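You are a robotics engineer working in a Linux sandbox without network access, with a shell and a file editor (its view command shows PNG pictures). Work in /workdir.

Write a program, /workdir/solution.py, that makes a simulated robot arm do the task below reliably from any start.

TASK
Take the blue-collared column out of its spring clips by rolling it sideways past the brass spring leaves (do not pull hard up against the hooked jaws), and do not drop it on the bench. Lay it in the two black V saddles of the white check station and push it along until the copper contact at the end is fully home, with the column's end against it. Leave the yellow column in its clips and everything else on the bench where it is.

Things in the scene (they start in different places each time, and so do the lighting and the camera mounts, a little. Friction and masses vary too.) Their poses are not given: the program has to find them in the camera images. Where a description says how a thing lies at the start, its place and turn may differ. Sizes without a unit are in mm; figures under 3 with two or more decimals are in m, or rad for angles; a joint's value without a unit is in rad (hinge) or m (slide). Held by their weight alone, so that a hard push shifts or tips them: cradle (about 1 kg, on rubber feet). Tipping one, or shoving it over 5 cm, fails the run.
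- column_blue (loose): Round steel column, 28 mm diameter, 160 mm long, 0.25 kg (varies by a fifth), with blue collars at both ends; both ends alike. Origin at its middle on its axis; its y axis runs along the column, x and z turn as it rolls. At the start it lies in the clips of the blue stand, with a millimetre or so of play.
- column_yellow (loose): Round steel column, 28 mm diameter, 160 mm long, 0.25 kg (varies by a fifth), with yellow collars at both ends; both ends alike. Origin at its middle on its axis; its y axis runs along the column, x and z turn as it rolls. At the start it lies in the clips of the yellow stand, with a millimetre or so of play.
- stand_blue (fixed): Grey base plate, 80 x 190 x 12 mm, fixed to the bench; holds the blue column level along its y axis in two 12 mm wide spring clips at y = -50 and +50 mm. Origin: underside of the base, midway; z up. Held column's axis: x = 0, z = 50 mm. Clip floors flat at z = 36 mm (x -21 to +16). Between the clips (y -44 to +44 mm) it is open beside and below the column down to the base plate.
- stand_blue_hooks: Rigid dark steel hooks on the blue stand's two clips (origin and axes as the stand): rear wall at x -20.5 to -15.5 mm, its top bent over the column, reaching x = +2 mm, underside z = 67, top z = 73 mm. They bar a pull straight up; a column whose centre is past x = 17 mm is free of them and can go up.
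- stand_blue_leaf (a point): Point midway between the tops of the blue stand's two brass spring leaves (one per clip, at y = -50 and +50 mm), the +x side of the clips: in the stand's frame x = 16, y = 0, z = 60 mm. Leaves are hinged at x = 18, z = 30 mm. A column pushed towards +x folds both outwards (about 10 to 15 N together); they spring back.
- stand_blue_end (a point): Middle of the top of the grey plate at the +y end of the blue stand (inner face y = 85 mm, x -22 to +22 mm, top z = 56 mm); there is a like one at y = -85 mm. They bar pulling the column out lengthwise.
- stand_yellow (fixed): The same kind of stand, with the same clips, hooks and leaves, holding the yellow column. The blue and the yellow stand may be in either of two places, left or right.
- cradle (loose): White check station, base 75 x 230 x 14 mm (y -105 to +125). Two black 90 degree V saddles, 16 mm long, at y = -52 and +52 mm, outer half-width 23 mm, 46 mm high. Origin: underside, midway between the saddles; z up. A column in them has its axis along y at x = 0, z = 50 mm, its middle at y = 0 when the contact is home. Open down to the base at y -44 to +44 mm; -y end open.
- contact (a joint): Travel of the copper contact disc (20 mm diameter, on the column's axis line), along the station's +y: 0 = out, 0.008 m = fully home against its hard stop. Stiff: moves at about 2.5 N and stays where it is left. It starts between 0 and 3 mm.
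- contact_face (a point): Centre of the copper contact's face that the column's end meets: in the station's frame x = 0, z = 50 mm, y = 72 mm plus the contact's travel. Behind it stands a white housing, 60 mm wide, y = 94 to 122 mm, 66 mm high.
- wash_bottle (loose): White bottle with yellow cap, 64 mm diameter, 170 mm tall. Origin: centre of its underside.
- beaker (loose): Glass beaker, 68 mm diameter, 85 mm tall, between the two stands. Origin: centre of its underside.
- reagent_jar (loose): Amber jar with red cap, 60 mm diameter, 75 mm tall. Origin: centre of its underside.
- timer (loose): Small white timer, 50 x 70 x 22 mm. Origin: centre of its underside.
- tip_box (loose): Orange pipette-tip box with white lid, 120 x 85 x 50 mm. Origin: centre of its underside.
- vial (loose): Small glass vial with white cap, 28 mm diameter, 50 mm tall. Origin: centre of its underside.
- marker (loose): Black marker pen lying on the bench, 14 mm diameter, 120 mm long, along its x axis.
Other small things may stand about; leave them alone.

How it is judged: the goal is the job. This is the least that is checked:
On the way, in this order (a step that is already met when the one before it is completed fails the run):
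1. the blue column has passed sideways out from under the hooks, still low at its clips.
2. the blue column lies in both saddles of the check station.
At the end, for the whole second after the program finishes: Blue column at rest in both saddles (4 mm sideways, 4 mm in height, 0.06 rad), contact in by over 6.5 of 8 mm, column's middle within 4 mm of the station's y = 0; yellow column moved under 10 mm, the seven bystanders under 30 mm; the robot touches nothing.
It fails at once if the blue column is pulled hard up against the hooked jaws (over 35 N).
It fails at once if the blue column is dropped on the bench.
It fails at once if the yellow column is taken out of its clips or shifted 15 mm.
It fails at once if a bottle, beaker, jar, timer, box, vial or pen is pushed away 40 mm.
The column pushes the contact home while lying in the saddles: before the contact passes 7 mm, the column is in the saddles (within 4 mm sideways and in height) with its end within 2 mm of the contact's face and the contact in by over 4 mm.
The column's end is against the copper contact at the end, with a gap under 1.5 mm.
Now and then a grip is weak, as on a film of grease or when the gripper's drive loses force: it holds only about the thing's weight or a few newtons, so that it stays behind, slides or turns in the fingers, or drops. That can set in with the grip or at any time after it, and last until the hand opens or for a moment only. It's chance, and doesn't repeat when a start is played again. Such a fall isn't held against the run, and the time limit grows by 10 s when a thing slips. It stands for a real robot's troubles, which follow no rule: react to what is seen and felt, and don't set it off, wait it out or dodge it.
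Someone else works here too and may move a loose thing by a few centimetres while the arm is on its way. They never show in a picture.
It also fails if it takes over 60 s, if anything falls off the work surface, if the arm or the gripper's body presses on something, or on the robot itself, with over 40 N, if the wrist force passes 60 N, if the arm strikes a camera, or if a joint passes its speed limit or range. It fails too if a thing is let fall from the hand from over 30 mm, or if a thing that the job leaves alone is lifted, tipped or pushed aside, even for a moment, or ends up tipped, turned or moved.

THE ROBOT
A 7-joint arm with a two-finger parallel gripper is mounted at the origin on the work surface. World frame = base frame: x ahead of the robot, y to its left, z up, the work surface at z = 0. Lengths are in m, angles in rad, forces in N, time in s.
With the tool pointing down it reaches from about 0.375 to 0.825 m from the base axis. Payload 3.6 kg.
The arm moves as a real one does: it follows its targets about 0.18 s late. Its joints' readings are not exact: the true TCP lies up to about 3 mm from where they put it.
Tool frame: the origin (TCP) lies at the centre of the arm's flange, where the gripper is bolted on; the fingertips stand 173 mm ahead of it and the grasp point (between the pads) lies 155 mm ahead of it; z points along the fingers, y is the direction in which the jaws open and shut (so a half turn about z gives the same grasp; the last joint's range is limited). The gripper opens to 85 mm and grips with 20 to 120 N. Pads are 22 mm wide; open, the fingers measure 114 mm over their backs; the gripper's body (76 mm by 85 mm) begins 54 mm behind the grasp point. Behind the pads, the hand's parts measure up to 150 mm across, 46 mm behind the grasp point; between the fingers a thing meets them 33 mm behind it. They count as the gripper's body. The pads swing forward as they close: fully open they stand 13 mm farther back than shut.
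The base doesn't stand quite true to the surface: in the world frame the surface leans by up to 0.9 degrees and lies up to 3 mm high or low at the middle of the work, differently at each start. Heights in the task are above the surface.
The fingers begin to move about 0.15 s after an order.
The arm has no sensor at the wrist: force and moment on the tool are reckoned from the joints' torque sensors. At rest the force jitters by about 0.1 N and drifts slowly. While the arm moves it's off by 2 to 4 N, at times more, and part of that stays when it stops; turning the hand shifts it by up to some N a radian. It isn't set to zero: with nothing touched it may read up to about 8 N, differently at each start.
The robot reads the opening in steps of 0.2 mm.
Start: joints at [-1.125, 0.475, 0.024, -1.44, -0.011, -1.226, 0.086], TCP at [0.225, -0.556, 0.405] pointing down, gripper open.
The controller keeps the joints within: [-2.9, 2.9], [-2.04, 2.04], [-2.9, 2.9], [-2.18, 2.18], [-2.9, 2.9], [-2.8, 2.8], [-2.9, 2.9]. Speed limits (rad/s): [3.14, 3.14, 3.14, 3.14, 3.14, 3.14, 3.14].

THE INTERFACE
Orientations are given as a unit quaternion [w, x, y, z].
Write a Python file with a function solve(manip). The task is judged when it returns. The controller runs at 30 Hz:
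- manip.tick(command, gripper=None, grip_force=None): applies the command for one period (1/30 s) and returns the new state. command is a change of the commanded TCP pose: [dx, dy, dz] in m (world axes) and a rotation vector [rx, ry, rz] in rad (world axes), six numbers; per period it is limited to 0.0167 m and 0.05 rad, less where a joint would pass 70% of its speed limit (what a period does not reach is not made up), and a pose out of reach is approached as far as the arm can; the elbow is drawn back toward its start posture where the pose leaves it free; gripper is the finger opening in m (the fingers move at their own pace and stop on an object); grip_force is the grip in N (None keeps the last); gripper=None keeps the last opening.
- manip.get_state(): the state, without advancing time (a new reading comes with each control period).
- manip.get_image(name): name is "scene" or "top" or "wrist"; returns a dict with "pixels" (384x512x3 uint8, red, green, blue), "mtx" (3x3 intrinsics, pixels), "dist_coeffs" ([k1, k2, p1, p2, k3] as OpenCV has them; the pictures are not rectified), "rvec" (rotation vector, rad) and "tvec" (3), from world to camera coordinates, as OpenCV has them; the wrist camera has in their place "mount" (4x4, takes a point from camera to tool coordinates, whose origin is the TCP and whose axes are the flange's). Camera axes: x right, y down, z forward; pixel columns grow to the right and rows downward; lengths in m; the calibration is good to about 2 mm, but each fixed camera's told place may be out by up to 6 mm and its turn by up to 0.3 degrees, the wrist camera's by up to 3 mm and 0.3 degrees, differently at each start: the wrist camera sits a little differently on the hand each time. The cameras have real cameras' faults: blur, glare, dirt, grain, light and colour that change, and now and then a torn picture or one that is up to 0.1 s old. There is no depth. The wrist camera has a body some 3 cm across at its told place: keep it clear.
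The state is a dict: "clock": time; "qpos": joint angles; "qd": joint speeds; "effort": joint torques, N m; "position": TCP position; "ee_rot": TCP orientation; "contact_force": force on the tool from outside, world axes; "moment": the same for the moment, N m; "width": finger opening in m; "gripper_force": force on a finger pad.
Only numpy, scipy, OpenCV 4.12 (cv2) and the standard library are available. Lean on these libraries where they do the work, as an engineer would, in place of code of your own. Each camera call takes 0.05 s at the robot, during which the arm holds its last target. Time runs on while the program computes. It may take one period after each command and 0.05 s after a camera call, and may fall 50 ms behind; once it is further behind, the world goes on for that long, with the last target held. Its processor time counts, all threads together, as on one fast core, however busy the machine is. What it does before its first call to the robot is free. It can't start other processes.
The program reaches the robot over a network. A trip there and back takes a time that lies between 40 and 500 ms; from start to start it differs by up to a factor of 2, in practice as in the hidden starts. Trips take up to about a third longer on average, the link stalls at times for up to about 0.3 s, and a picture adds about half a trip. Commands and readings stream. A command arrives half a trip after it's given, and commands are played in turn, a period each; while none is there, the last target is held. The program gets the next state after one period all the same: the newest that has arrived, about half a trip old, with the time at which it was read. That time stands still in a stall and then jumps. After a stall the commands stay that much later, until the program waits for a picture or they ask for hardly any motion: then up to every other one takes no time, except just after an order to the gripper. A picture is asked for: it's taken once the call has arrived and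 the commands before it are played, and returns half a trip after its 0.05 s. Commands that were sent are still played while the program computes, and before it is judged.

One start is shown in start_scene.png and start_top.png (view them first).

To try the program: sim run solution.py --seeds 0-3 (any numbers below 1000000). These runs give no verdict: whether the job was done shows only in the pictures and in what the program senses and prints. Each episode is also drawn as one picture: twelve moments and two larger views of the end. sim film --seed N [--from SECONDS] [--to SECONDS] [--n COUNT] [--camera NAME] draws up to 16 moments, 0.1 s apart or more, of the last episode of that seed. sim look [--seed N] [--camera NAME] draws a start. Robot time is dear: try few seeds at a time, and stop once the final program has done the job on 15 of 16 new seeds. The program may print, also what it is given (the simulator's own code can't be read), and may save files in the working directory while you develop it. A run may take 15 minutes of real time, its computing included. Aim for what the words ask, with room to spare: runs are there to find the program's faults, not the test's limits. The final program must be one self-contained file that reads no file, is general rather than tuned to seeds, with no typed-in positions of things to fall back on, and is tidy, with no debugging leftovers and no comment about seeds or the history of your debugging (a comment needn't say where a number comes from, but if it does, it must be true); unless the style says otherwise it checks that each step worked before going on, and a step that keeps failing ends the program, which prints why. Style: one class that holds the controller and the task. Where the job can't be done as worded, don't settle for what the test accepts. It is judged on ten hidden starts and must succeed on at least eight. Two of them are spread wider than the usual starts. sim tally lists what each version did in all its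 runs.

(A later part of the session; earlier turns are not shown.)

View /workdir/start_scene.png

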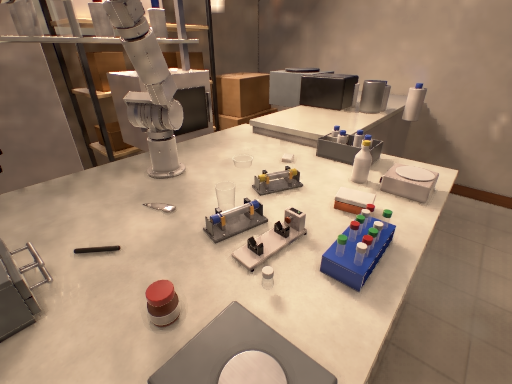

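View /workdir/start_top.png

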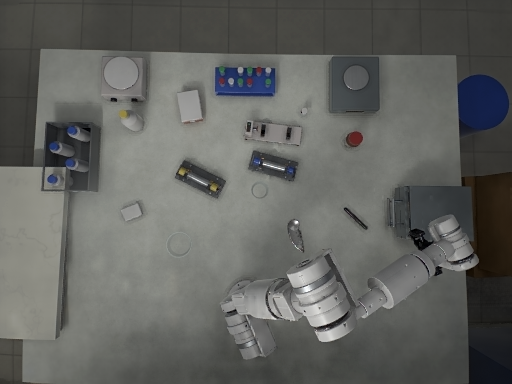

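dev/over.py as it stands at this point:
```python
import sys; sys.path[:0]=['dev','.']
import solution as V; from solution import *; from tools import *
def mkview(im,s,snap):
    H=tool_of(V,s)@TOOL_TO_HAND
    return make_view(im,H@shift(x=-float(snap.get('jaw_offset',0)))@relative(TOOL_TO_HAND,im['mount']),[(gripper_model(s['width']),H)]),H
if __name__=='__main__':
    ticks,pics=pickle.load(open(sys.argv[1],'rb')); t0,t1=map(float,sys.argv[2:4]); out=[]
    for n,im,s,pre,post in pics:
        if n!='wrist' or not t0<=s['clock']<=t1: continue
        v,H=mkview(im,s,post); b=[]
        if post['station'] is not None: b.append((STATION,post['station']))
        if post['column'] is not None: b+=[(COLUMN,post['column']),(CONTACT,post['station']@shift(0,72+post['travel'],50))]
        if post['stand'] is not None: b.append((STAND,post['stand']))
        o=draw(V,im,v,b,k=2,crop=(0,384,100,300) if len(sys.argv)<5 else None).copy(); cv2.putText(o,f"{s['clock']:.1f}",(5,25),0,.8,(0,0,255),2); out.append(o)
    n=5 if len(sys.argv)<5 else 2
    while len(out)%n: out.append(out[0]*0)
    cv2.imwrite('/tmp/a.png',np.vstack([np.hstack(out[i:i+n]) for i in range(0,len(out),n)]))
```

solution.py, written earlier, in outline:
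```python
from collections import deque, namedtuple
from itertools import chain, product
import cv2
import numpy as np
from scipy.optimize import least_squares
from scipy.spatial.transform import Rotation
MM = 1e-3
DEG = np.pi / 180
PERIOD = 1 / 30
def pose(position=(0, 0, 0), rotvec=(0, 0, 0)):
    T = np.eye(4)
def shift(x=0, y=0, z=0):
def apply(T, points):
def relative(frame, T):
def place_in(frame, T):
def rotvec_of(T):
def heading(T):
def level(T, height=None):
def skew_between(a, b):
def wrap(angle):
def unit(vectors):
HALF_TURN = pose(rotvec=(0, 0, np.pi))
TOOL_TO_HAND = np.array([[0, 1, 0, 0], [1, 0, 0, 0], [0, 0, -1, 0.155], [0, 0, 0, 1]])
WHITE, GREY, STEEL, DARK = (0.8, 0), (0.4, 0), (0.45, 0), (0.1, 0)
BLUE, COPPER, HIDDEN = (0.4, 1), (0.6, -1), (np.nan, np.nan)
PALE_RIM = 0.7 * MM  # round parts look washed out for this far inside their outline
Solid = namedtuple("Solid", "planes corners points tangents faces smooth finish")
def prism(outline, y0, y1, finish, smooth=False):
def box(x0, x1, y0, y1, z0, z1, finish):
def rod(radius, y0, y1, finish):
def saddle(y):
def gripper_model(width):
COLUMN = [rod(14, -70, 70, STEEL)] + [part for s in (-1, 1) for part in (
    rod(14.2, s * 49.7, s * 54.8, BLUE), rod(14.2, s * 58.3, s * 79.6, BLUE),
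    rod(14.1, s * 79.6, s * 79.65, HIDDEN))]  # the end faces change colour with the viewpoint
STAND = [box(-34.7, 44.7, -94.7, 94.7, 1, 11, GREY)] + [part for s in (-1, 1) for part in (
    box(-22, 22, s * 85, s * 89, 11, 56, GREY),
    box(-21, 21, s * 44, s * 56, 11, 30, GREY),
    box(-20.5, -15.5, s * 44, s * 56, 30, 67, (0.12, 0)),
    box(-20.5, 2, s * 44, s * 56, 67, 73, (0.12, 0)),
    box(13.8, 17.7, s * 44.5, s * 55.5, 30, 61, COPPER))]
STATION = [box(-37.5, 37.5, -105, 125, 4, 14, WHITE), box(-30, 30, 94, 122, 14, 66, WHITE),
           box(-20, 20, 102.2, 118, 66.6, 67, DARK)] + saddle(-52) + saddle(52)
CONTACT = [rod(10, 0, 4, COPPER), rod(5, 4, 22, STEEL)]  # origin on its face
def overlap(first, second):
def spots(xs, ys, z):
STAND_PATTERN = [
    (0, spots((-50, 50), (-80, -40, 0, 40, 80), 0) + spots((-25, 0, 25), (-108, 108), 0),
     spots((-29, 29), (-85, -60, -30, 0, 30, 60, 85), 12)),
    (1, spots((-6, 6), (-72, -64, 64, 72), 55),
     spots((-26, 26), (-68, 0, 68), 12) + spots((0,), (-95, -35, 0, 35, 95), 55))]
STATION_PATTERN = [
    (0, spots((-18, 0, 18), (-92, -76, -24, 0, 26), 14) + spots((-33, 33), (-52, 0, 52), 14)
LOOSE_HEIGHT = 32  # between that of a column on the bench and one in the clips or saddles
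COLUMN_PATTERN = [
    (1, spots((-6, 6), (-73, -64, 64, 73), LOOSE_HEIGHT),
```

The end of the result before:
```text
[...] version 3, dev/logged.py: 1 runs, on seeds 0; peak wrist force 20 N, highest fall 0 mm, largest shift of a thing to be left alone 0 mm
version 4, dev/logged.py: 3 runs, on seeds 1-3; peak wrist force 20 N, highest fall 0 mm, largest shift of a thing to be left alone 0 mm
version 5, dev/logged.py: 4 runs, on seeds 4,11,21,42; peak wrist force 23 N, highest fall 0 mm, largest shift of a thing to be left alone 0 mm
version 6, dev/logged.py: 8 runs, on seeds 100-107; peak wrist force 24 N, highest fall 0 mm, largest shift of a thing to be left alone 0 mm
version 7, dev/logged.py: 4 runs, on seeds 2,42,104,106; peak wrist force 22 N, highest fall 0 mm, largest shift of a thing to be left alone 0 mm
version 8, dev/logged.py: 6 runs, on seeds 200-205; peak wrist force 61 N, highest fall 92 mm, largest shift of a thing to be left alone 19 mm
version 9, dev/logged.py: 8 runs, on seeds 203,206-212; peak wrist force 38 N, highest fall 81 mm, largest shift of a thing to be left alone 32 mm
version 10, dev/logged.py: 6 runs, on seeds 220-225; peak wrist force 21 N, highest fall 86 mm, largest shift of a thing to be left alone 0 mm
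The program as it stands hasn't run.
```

```bash
cd /workdir && python3 dev/over.py data/run_21713960.pkl 19 34 full; python3 - <<'E'
import pickle,sys,numpy as np
sys.path[:0]=['dev','.']
from solution import *
ticks,pics=pickle.load(open('data/run_21713960.pkl','rb'))
for n,im,s,pre,post in pics:
    if s['clock']>15:
        H=pose(s['position'],Rotation.from_quat(s['ee_rot'],scalar_first=True).as_rotvec())@TOOL_TO_HAND
        print(round(s['clock'],1),(H[:3,3]*1e3).round(),round(heading(H)/DEG),round(ColumnTask.twist(H)/DEG),np.round(s['qpos'],2), (pre['target'][:3,3]*1e3).round() if 'target' in pre else pre.keys())
E
```

View /tmp/a.png

```text
17.0 [609. -67. 117.] 1 97 [ 0.03  0.63 -0.06 -1.57 -0.03 -0.93 -1.59] [608. -67. 117.]
19.2 [609. -70. 270.] 1 98 [-0.04  0.49  0.   -1.36 -0.   -1.29 -1.63] [608. -71. 270.]
21.4 [ 446. -169.  270.] -18 93 [-0.16  0.25 -0.14 -1.72  0.04 -1.17 -1.56] [ 446. -170.  270.]
21.5 [ 446. -170.  270.] -18 93 [-0.16  0.25 -0.14 -1.72  0.04 -1.17 -1.56] [ 446. -170.  270.]
23.9 [ 517. -149.  200.] 52 158 [-0.26  0.39  0.08 -1.71 -0.04 -1.04 -2.64] [ 516. -149.  200.]
26.4 [560.  -0. 320.] 0 90 [ 0.08  0.36  0.   -1.43 -0.   -1.35 -1.49] [560.   0. 320.]
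28.2 [ 518. -149.  270.] 48 154 [-0.22  0.34  0.04 -1.59 -0.01 -1.21 -2.59] [ 518. -149.  270.]
31.7 [ 394. -106.  270.] -94 11 [ 0.1   0.14 -0.28 -1.86  0.04 -1.14 -0.11] [ 394. -106.  270.]
35.3 [ 518. -148.  200.] 52 158 [-0.28  0.39  0.12 -1.71 -0.05 -1.04 -2.62] [ 518. -148.  200.]
38.6 [ 410. -144.  270.] -53 56 [-0.06  0.18 -0.2  -1.81  0.04 -1.15 -0.92] [ 410. -144.  270.]
41.6 [ 517. -148.  200.] 52 158 [-0.27  0.39  0.1  -1.71 -0.04 -1.04 -2.63] [ 517. -148.  200.]
45.6 [ 395. -123.  270.] -81 26 [ 0.02  0.15 -0.23 -1.86  0.04 -1.14 -0.38] [ 394. -123.  270.]
49.1 [ 518. -148.  200.] 52 158 [-0.28  0.39  0.12 -1.71 -0.05 -1.04 -2.62] [ 518. -148.  200.]
52.6 [ 478. -293.  320.] -32 90 [-0.39  0.38 -0.12 -1.41  0.04 -1.35 -1.53] [ 477. -293.  320.]
55.2 [ 517. -153.  270.] 53 159 [-0.31  0.33  0.14 -1.61 -0.05 -1.21 -2.65] [ 518. -153.  270.]
55.3 [ 517. -153.  270.] 53 159 [-0.3   0.33  0.14 -1.61 -0.05 -1.21 -2.65] [ 518. -153.  270.]
58.9 [ 395. -110.  270.] -89 16 [ 0.04  0.14 -0.22 -1.87  0.03 -1.14 -0.21] [ 394. -110.  270.]
```

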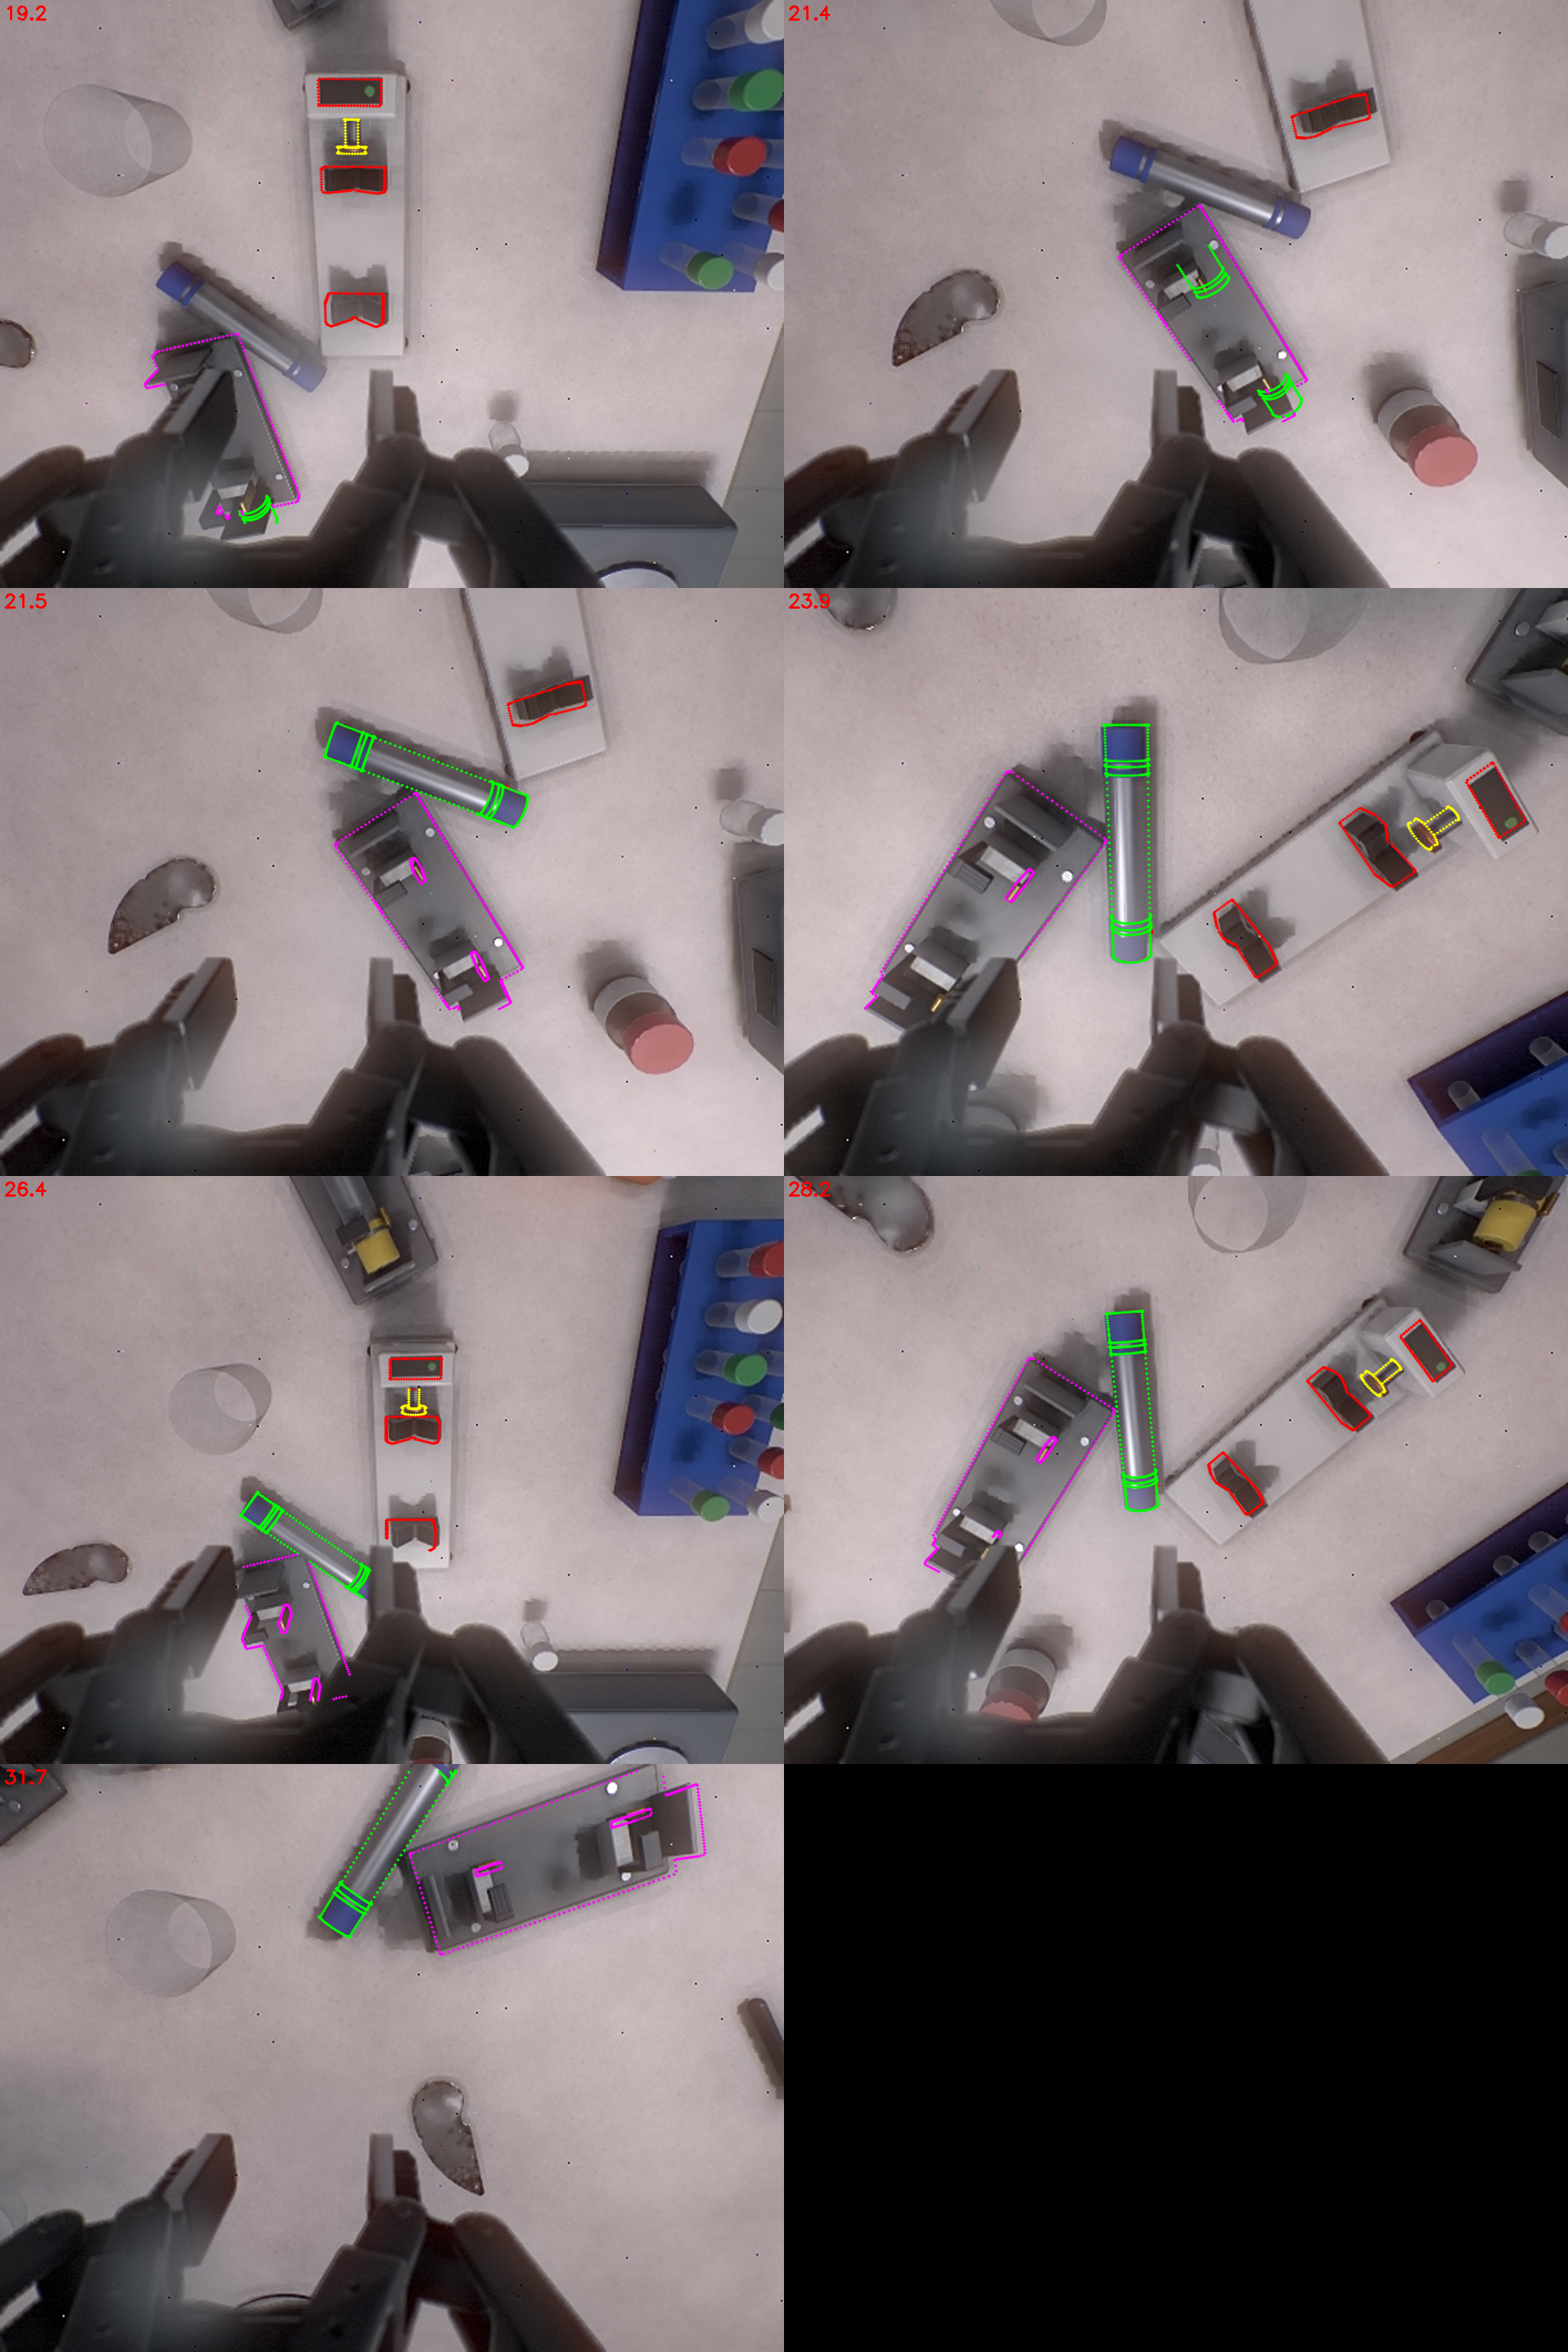

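```bash
cd /workdir && cat > /tmp/t.py <<'E'
import pickle,sys,numpy as np,time
sys.path[:0]=['dev','.']
from solution import *
from over import mkview
ticks,pics=pickle.load(open('data/run_21713960.pkl','rb'))
out=[]
for n,im,s,pre,post in pics:
    if s['clock']>18 and n=='wrist':
        v,H=mkview(im,s,post)
        near=search(v,COLUMN_PATTERN,level(H,0),(0.32,0.2),90*DEG,4*MM)
        fx=[(STAND,post['stand']),(STATION,post['station'])]
        print(round(s['clock'],1),[((T[:2,3]*1e3).round().tolist(),round(heading(T)/DEG), round(best_fit(v,COLUMN,ways_to_lie(v,T),(6,6,10,6,.01,4),fx)[1],2)) for T in near], round(fit(v,COLUMN,pre['column'],(6,6,10,6,.01,4),fx)[1],2))
        if len(out)<6: out.append(np.clip(128+v.channels[1]*400,0,255).astype(np.uint8))
cv2.imwrite('/tmp/a.png',np.vstack([np.hstack(out[:3]),np.hstack(out[3:6])]))
E
python3 /tmp/t.py
```

View /tmp/a.png

```text
19.2 [([447.0, -169.0], -18, 0.35), ([401.0, -82.0], 72, 0.17), ([886.0, 106.0], -42, 0.2)] 0.1
21.4 [([516.0, -150.0], 53, 0.81), ([446.0, -43.0], 15, 0.23), ([514.0, -65.0], -51, 0.29)] 0.23
21.5 [([516.0, -150.0], 53, 0.8), ([446.0, -43.0], 15, 0.25), ([514.0, -65.0], -51, 0.28)] 0.23
23.9 [([456.0, -40.0], 4, 0.23), ([397.0, -121.0], 99, 0.17), ([573.0, -260.0], 4, 0.14)] 0.79
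26.4 [([516.0, -148.0], 47, 0.77), ([789.0, 139.0], 47, 0.17), ([408.0, -144.0], -52, 0.36)] 0.78
28.2 [([394.0, -106.0], 86, 0.16), ([448.0, -41.0], 10, 0.23), ([563.0, -260.0], 0, 0.2)] 0.82
31.7 [([521.0, -72.0], -57, 0.24), ([511.0, -155.0], -132, 0.78), ([582.0, -121.0], -57, 0.23)] 0.78
35.3 [([455.0, -42.0], 4, 0.22), ([396.0, -123.0], 99, 0.16), ([568.0, -259.0], 4, 0.15)] 0.55
38.6 [([513.0, -147.0], -129, 0.8), ([482.0, -40.0], -15, 0.21), ([635.0, -210.0], -105, 0.21)] 0.81
41.6 [([395.0, -123.0], 99, 0.15), ([457.0, -44.0], 4, 0.22), ([567.0, -259.0], 4, 0.17)] 0.77
45.6 [([512.0, -149.0], -128, 0.82), ([506.0, -60.0], -43, 0.29), ([587.0, -258.0], -161, 0.2)] 0.82
49.1 [([395.0, -122.0], 99, 0.16), ([454.0, -41.0], 4, 0.22), ([571.0, -261.0], 4, 0.14)] 0.52
52.6 [([517.0, -153.0], 49, 0.82), ([637.0, -203.0], -98, 0.3), ([419.0, -60.0], 40, 0.3)] 0.83
55.2 [([394.0, -110.0], 91, 0.17), ([444.0, -43.0], 15, 0.24), ([572.0, -259.0], 6, 0.14)] 0.79
55.3 [([394.0, -110.0], 91, 0.16), ([445.0, -43.0], 15, 0.23), ([572.0, -259.0], 6, 0.14)] 0.58
58.9 [([514.0, -69.0], -51, 0.27), ([527.0, -136.0], -113, 0.6), ([565.0, -248.0], -170, 0.28)] 0.8
```

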